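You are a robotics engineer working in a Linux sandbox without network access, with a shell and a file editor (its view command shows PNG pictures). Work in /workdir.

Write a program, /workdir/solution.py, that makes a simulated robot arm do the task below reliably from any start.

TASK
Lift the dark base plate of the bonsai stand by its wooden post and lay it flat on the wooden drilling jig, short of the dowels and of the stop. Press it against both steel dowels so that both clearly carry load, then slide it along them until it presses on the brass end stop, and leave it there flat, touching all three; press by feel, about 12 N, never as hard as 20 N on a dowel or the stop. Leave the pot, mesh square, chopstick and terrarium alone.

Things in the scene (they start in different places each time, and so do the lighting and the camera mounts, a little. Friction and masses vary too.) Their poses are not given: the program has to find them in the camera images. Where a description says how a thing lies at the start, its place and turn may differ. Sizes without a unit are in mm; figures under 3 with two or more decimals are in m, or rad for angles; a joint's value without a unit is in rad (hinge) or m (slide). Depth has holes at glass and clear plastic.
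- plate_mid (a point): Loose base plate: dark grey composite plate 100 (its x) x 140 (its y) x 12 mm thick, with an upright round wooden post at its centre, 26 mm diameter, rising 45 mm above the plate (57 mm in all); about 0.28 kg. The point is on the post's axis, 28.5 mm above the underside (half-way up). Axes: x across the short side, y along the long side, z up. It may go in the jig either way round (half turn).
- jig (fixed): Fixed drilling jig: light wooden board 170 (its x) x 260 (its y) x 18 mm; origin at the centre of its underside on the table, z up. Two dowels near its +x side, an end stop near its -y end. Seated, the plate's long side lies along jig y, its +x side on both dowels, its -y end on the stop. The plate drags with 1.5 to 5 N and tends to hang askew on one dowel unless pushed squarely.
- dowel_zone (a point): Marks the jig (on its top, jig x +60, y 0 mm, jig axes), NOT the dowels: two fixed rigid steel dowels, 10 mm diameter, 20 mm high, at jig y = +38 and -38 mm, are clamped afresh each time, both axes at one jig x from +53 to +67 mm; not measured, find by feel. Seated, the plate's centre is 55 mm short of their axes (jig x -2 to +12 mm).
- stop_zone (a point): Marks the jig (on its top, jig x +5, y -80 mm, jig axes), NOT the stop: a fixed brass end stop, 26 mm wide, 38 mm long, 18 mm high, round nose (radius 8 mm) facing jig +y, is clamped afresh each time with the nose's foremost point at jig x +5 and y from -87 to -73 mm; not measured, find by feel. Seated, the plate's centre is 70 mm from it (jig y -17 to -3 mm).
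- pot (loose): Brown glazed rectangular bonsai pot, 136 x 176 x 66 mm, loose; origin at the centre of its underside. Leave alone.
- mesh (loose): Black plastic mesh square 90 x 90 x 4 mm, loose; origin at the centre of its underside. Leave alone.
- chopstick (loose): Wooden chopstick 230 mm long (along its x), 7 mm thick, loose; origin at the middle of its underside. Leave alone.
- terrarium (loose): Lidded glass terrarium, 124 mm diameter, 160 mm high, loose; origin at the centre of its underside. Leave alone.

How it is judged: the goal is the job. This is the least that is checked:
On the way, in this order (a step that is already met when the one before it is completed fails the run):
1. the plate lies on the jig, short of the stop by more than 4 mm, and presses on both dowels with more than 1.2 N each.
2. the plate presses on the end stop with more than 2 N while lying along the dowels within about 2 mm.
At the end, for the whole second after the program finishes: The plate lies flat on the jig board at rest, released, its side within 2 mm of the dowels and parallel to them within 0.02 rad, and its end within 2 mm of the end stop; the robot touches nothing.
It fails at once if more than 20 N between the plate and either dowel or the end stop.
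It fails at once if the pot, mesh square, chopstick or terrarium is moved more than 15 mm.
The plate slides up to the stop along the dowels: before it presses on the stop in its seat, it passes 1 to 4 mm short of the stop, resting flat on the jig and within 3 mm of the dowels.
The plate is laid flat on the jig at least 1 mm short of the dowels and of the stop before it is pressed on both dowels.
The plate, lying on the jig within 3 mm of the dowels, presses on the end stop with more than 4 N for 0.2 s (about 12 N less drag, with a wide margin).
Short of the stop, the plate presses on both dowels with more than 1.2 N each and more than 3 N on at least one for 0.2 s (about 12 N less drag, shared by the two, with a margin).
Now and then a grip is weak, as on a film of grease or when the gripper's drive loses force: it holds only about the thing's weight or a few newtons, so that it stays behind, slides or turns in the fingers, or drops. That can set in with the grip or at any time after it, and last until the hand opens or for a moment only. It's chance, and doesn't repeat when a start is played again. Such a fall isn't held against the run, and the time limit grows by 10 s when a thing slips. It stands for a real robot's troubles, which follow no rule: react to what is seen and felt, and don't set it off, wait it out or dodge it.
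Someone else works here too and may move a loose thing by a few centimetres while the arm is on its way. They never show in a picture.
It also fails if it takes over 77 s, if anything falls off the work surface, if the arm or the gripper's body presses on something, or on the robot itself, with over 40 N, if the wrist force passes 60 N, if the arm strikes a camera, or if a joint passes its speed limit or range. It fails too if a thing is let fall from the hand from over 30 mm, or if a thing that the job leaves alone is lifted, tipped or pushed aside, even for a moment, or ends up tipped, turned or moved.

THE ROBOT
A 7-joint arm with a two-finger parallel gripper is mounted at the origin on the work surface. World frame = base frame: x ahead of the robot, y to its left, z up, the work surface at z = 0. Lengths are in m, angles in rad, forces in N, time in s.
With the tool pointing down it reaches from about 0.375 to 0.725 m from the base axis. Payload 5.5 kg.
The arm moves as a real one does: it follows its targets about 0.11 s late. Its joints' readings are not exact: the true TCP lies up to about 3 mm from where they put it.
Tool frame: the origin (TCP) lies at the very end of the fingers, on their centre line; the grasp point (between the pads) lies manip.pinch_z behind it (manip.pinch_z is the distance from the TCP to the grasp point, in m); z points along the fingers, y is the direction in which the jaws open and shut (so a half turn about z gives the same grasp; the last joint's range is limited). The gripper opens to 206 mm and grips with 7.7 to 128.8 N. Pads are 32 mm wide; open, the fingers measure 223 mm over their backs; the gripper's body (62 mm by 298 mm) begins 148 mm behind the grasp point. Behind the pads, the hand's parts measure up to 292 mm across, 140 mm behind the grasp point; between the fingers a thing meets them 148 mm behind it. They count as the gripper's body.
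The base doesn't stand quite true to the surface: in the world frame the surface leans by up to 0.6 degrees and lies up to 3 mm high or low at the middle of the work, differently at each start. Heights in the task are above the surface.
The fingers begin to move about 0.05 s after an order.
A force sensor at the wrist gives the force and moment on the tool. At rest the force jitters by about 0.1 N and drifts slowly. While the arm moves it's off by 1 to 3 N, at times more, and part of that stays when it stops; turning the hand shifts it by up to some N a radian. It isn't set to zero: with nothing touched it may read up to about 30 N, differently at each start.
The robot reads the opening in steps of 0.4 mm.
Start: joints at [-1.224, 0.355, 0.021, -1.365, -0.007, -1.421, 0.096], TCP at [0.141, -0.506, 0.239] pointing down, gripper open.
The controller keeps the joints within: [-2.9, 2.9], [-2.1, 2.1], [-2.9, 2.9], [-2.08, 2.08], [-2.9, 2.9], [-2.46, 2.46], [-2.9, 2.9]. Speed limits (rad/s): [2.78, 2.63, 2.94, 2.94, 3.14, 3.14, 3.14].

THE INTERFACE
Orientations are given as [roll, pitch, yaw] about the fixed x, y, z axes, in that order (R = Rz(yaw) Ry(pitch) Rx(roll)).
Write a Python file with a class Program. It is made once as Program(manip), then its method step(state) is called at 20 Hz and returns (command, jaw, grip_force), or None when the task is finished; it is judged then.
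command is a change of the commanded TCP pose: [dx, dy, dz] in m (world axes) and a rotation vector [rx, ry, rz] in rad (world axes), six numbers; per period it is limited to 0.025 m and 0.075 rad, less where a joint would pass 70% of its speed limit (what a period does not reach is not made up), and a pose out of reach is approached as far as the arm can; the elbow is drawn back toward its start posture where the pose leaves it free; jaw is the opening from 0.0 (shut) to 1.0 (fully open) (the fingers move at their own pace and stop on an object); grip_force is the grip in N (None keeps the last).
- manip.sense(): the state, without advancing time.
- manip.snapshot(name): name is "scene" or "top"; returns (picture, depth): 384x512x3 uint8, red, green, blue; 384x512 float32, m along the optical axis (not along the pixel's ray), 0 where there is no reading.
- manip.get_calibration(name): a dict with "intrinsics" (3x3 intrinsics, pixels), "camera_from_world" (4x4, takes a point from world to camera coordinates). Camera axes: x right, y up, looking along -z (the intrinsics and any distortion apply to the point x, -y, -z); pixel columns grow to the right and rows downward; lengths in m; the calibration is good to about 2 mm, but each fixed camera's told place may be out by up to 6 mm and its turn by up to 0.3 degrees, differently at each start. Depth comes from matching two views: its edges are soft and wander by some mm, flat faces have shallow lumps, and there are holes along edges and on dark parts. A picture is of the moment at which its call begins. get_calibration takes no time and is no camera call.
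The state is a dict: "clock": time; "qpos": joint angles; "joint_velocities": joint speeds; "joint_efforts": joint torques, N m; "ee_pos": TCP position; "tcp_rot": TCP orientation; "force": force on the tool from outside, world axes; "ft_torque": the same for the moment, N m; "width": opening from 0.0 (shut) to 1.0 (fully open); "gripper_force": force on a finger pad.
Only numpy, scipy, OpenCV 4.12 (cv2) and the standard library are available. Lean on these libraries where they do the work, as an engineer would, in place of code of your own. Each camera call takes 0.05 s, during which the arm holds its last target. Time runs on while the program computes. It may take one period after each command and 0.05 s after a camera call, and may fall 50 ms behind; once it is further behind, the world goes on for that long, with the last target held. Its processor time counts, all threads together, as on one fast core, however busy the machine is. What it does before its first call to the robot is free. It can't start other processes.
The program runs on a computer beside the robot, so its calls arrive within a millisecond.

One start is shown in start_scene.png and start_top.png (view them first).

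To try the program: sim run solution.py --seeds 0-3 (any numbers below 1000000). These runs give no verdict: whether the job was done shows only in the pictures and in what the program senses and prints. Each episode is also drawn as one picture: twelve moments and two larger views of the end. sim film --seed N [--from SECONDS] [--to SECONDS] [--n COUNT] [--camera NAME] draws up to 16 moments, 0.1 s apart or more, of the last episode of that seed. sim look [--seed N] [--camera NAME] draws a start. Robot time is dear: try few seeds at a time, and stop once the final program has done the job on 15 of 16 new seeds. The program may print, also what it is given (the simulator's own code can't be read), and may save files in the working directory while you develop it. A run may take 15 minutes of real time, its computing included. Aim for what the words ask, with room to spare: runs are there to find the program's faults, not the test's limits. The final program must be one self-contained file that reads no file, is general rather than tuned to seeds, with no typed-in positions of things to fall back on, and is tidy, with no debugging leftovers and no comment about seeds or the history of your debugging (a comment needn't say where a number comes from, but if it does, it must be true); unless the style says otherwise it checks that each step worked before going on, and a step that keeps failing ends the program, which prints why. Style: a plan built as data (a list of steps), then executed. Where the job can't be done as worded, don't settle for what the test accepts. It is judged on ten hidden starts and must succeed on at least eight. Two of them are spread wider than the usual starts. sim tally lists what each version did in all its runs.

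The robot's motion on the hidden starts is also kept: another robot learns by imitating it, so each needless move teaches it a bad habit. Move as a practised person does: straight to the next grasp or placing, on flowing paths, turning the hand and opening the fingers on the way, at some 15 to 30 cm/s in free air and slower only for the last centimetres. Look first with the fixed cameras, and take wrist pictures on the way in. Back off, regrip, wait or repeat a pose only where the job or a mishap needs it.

View /workdir/start_scene.png

View /workdir/start_top.png

```bash
cd /workdir; ls -la; sim --help; sim run --help; sim look --help; sim film --help; nproc; python3 -c "import matplotlib"
```

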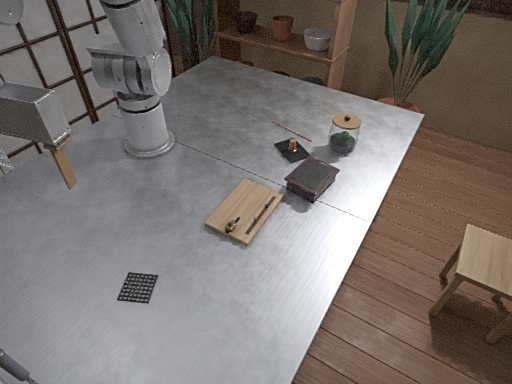

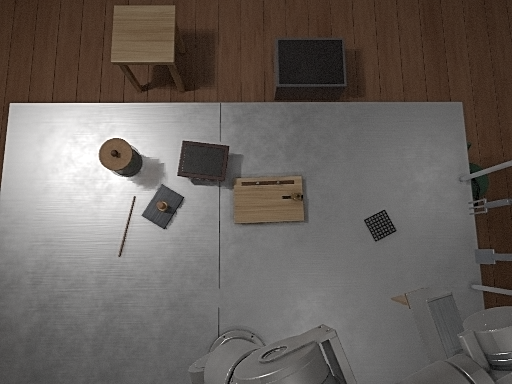

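```text
total 572
drwxr-xr-x  3 agent agent   4096 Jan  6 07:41 .
drwxr-xr-x 23 root  root    4096 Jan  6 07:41 ..
drwxr-xr-x  2 agent agent   4096 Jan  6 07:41 pics
-rw-r--r--  1 agent agent 304230 Jan  1  1970 start_scene.png
-rw-r--r--  1 agent agent 263158 Jan  1  1970 start_top.png
usage: sim [-h] {run,look,film,tally} ...

positional arguments:
  {run,look,film,tally}

options:
  -h, --help            show this help message and exit
usage: sim run [-h] [--seeds SEEDS] [--film] program

positional arguments:
  program

options:
  -h, --help     show this help message and exit
  --seeds SEEDS
  --film
usage: sim look [-h] [--seed SEED] [--camera CAMERA]

options:
  -h, --help       show this help message and exit
  --seed SEED
  --camera CAMERA
usage: sim film [-h] [--seed SEED] [--from START] [--to STOP] [--n N]
                [--camera CAMERA]

options:
  -h, --help       show this help message and exit
  --seed SEED
  --from START
  --to STOP
  --n N
  --camera CAMERA
4
Traceback (most recent call last):
  File "<string>", line 1, in <module>
    import matplotlib
ModuleNotFoundError: No module named 'matplotlib'
```

```bash
cd /workdir; mkdir -p data; cat > cap.py <<'E'
import numpy as np, pickle, os, time
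class Program:
    def __init__(s, m):
        s.m=m
    def step(s, st):
        m=s.m
        d={'st':st,'pinch':m.pinch_z}
        for n in('top','scene'):
            d[n]=[m.snapshot(n) for _ in range(3)]
            d[n+'_c']=m.get_calibration(n)
        print(st, m.pinch_z, [a for a in dir(m) if not a.startswith('_')], d['top_c'], d['scene_c'])
        k=len(os.listdir('/workdir/data'))
        pickle.dump(d,open('/workdir/data/c%02d.pkl'%k,'wb'))
        return None
E
sim run cap.py --seeds 0; ls data pics
```

```text
seed 0: ran (1.6 s)
  peaks (forces smoothed over 0.04 s; joint_speed as a share of its limit): {'wrist_N': 0.04, 'joint_speed': 0.0}
  printed:
    {'clock': 0.0, 'qpos': array([-1.22350225,  0.35516986,  0.02126613, -1.36593235, -0.00733204,
           -1.42151405,  0.09550825]), 'joint_velocities': array([-0.00224791, -0.00096917, -0.00174343,  0.00021981,  0.00106308,
            0.00356617,  0.00056449]), 'joint_efforts': array([-2.16689712e-01, -7.27595451e+01, -3.58987908e+00,  2.89372467e+01,
           -2.16076208e+00,  8.14778804e-02,  2.29305442e-02]), 'ee_pos': array([ 0.14140943, -0.50519828,  0.23810256]), 'tcp_rot': array([-3.14153816e+00,  9.55293480e-04, -1.29797382e+00]), 'force': array([  6.57689722,  12.6829212 , -21.24657947]), 'ft_torque': array([ 0.43497827, -0.0197683 ,  0.12107086]), 'gripper_force': 0.0, 'width': 0.999591439688716} 0.0115 ['Unreachable', 'get_calibration', 'pinch_z', 'sense', 'snapshot'] {'intrinsics': array([[354.14508889,   0.        , 253.63239482],
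           [  0.        , 354.14508889, 191.51219762],
           [  0.        ,   0.        ,   1.        ]]), 'camera_from_world': array([[-0.00730935, -0.99996434, -0.00422942, -0.06394907],
           [ 0.98633619, -0.00790574,  0.16455521, -0.6056116 ],
           [-0.16458278, -0.00296884,  0.98635881, -1.25626484],
           [ 0.        ,  0.        ,  0.        ,  1.        ]])} {'intrinsics': array([[343.87171567,   0.        , 255.71967468],
           [  0.        , 343.87171567, 189.56987787],
           [  0.        ,   0.        ,   1.        ]]), 'camera_from_world': array([[ 0.8673938 ,  0.4976139 ,  0.00289757, -0.48710452],
           [-0.35895485,  0.62164237,  0.69621275,  0.21257597],
           [ 0.34464389, -0.60493072,  0.71782966, -1.50562587],
           [ 0.        ,  0.        ,  0.        ,  1.        ]])}
1 run
data:
c00.pkl

pics:
```

```bash
cd /workdir; sed -i '/print(st/d' cap.py; sim run cap.py --seeds 1-11 | grep -v peaks; ls data pics; cat > v.py <<'E'
import pickle,cv2,numpy as np,glob
ims=[];ims2=[]
for f in sorted(glob.glob('data/c*.pkl')):
    d=pickle.load(open(f,'rb'))
    ims.append(d['top'][0][0][...,::-1]);ims2.append(d['scene'][0][0][...,::-1])
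for n,I in(('t',ims),('s',ims2)):
    cv2.imwrite(n+'.png',np.vstack([np.hstack(I[i:i+3]) for i in range(0,12,3)]))
E
python3 v.py
```

View /workdir/t.png

View /workdir/s.png

```text
seed 1: ran (1.6 s)
seed 2: ran (1.6 s)
seed 3: ran (1.6 s)
seed 4: ran (1.6 s)
seed 5: ran (1.6 s)
seed 6: ran (1.6 s)
seed 7: ran (1.6 s)
seed 8: ran (1.6 s)
seed 9: ran (1.6 s)
seed 10: ran (1.6 s)
seed 11: ran (1.6 s)
11 run
data:
c00.pkl
c01.pkl
c02.pkl
c03.pkl
c04.pkl
c05.pkl
c06.pkl
c07.pkl
c08.pkl
c09.pkl
c10.pkl
c11.pkl

pics:
```

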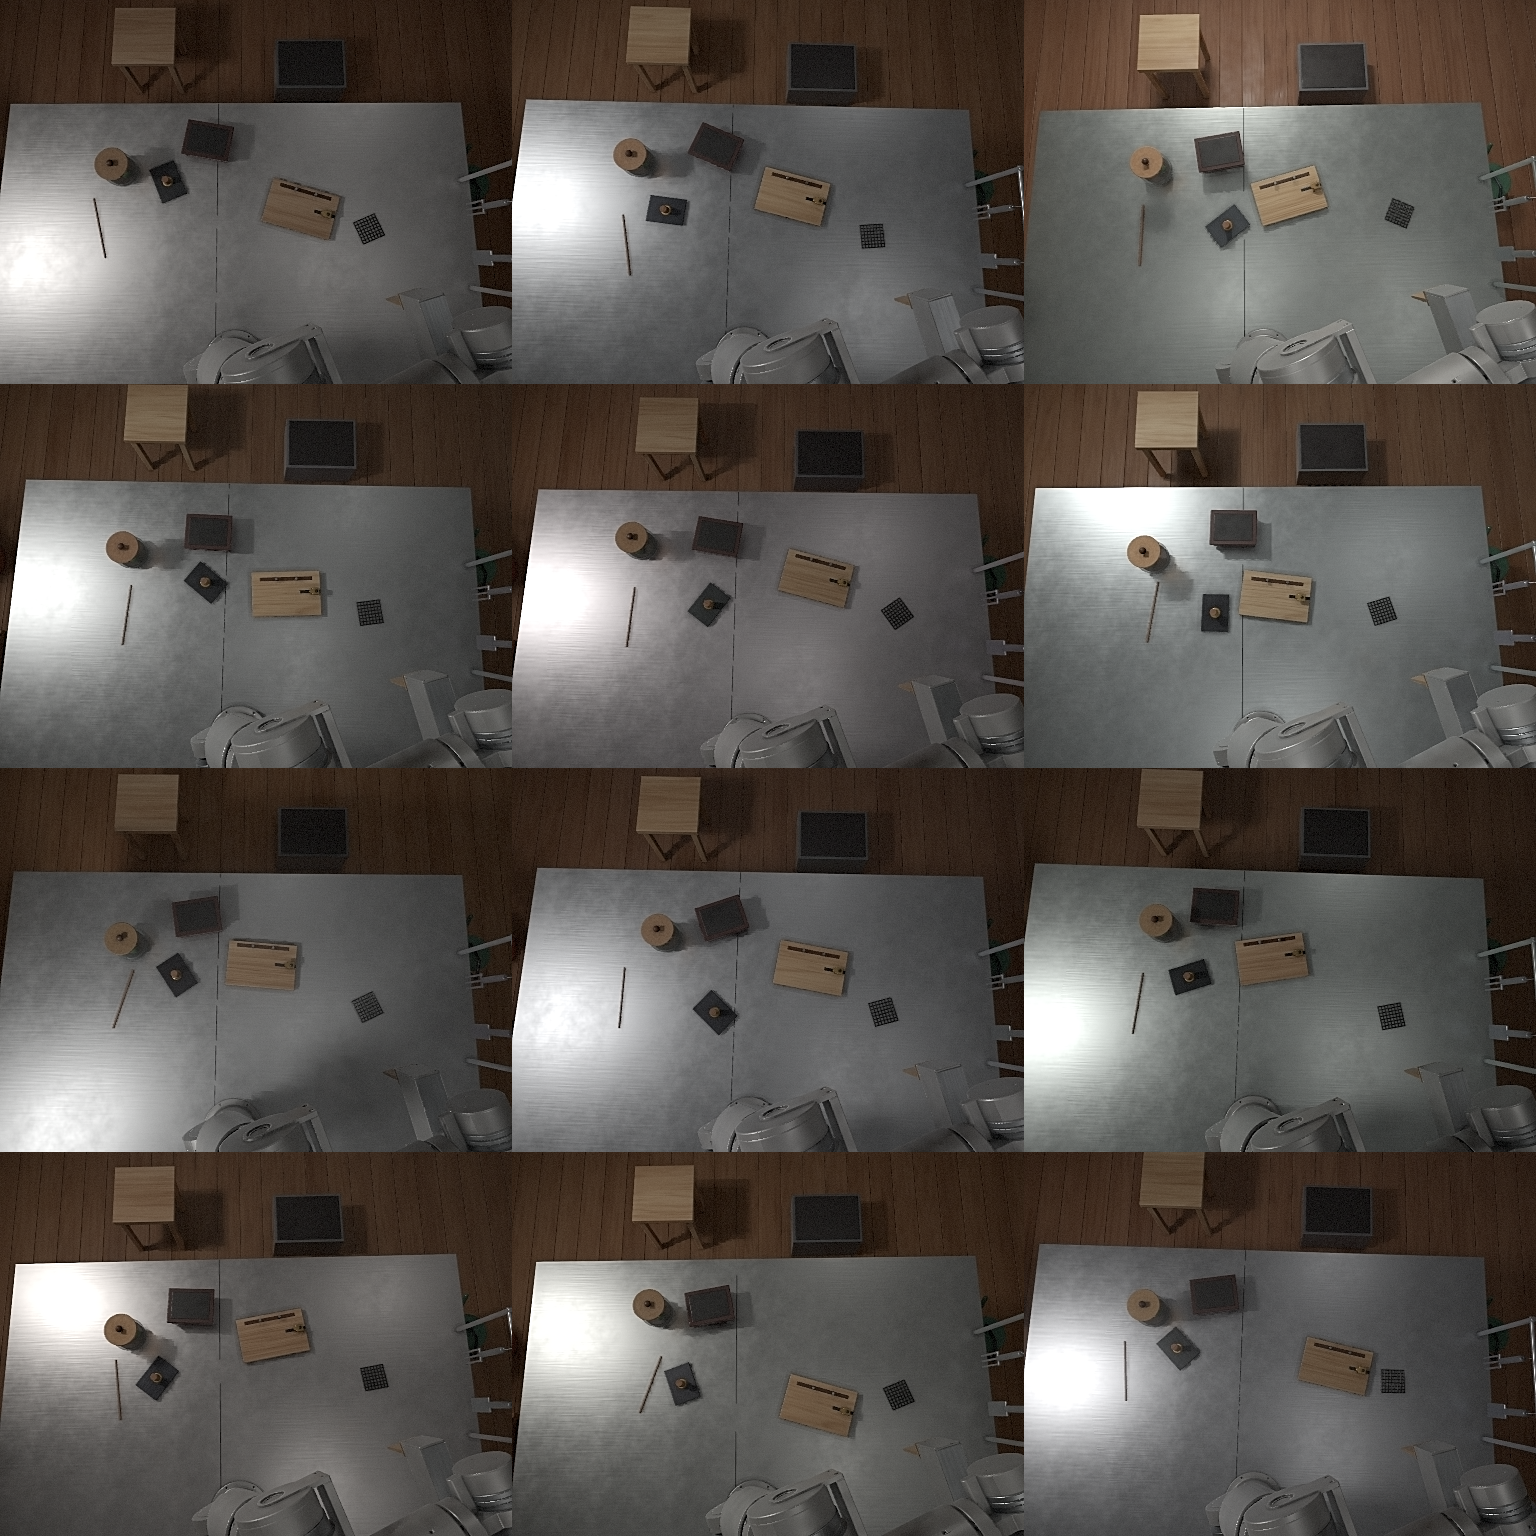

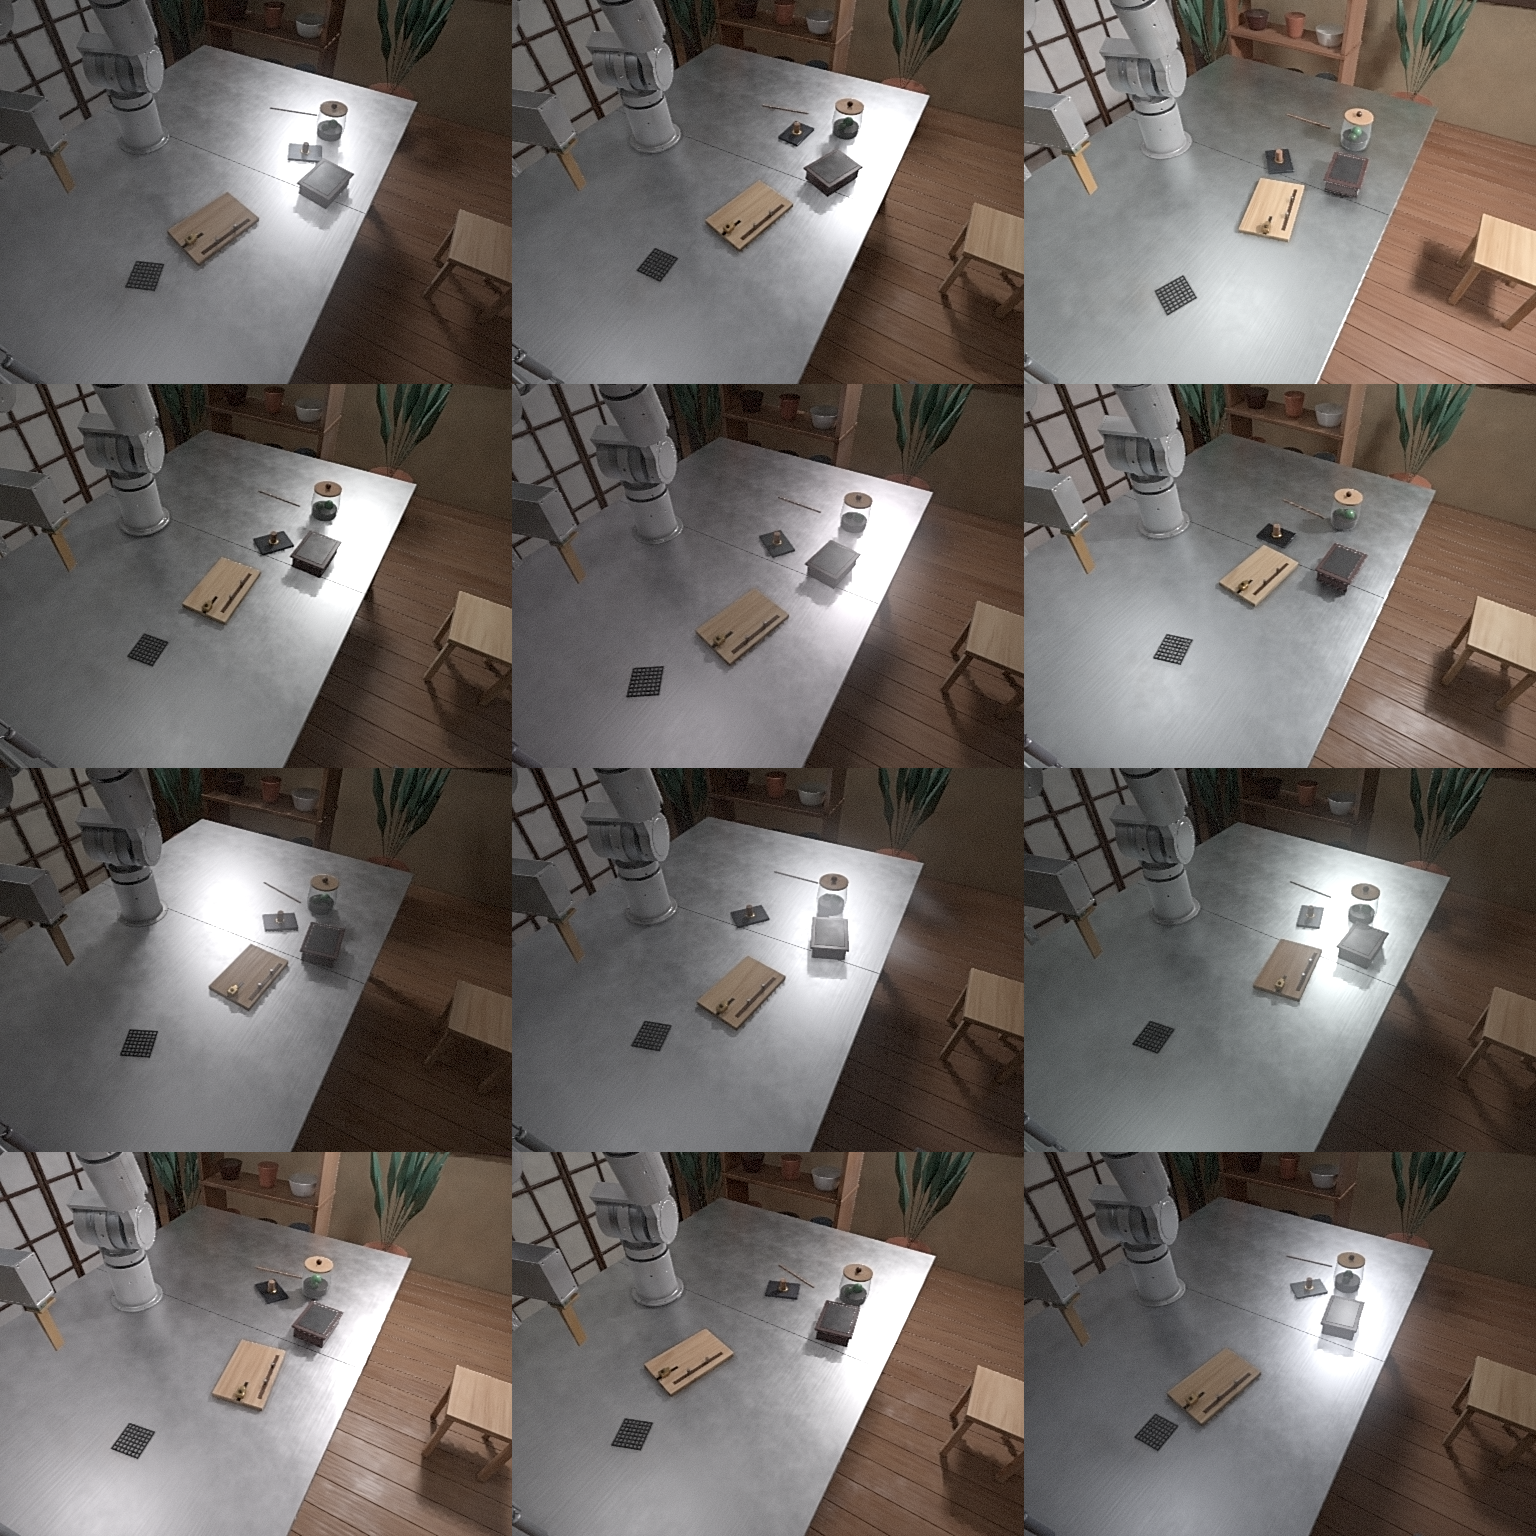

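```bash
cd /workdir; cat > v2.py <<'E'
import pickle,cv2,numpy as np,glob
def cloud(dep,c):
    K=c['intrinsics'];T=np.linalg.inv(c['camera_from_world'])
    v,u=np.mgrid[:384,:512]
    P=np.stack([(u-K[0,2])/K[0,0]*dep,-(v-K[1,2])/K[1,1]*dep,-dep],-1)
    return P@T[:3,:3].T+T[:3,3]
rows=[]
for f in sorted(glob.glob('data/c*.pkl'))[:4]:
    d=pickle.load(open(f,'rb'))
    im,dep=d['top'][0]
    P=cloud(dep,d['top_c'])
    h=cv2.applyColorMap(np.clip((P[...,2]+.01)/.08*255,0,255).astype(np.uint8),cv2.COLORMAP_TURBO);h[dep==0]=0
    r=np.hstack([im[120:260,130:350,::-1],h[120:260,130:350]])
    rows.append(cv2.resize(r,None,fx=4,fy=4,interpolation=cv2.INTER_NEAREST))
    a,b=d['top'][0][1],d['top'][1][1];m=(a>0)&(b>0);m[:130]=0;m[280:]=0
    print(np.std((a-b)[m]),np.median(abs(a-b)[m]),np.std(d['top'][0][0].astype(float)-d['top'][1][0]), d['st']['force'],np.linalg.inv(d['top_c']['camera_from_world'])[:3,3])
cv2.imwrite('t.png',np.vstack(rows[:3]))
E
python3 v2.py
```

View /workdir/t.png

```text
0.0050312793 0.0028756857 4.217362866092218 [  6.57689722  12.6829212  -21.24657947] [ 0.39010965 -0.07246424  1.33851397]
0.0050767954 0.0029842854 3.750810552723865 [ -0.49136099  -4.62067174 -18.2252473 ] [ 0.38140574 -0.04693449  1.3613636 ]
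0.005272022 0.0029890537 2.9645097450561164 [  1.90033499 -12.06096452  -5.47790749] [ 0.38361959 -0.05369712  1.35861466]
0.0058206925 0.0029703379 3.7734544477789425 [ 5.97727792 -0.03203509  0.54257441] [ 0.38332277 -0.05820228  1.35873479]
```

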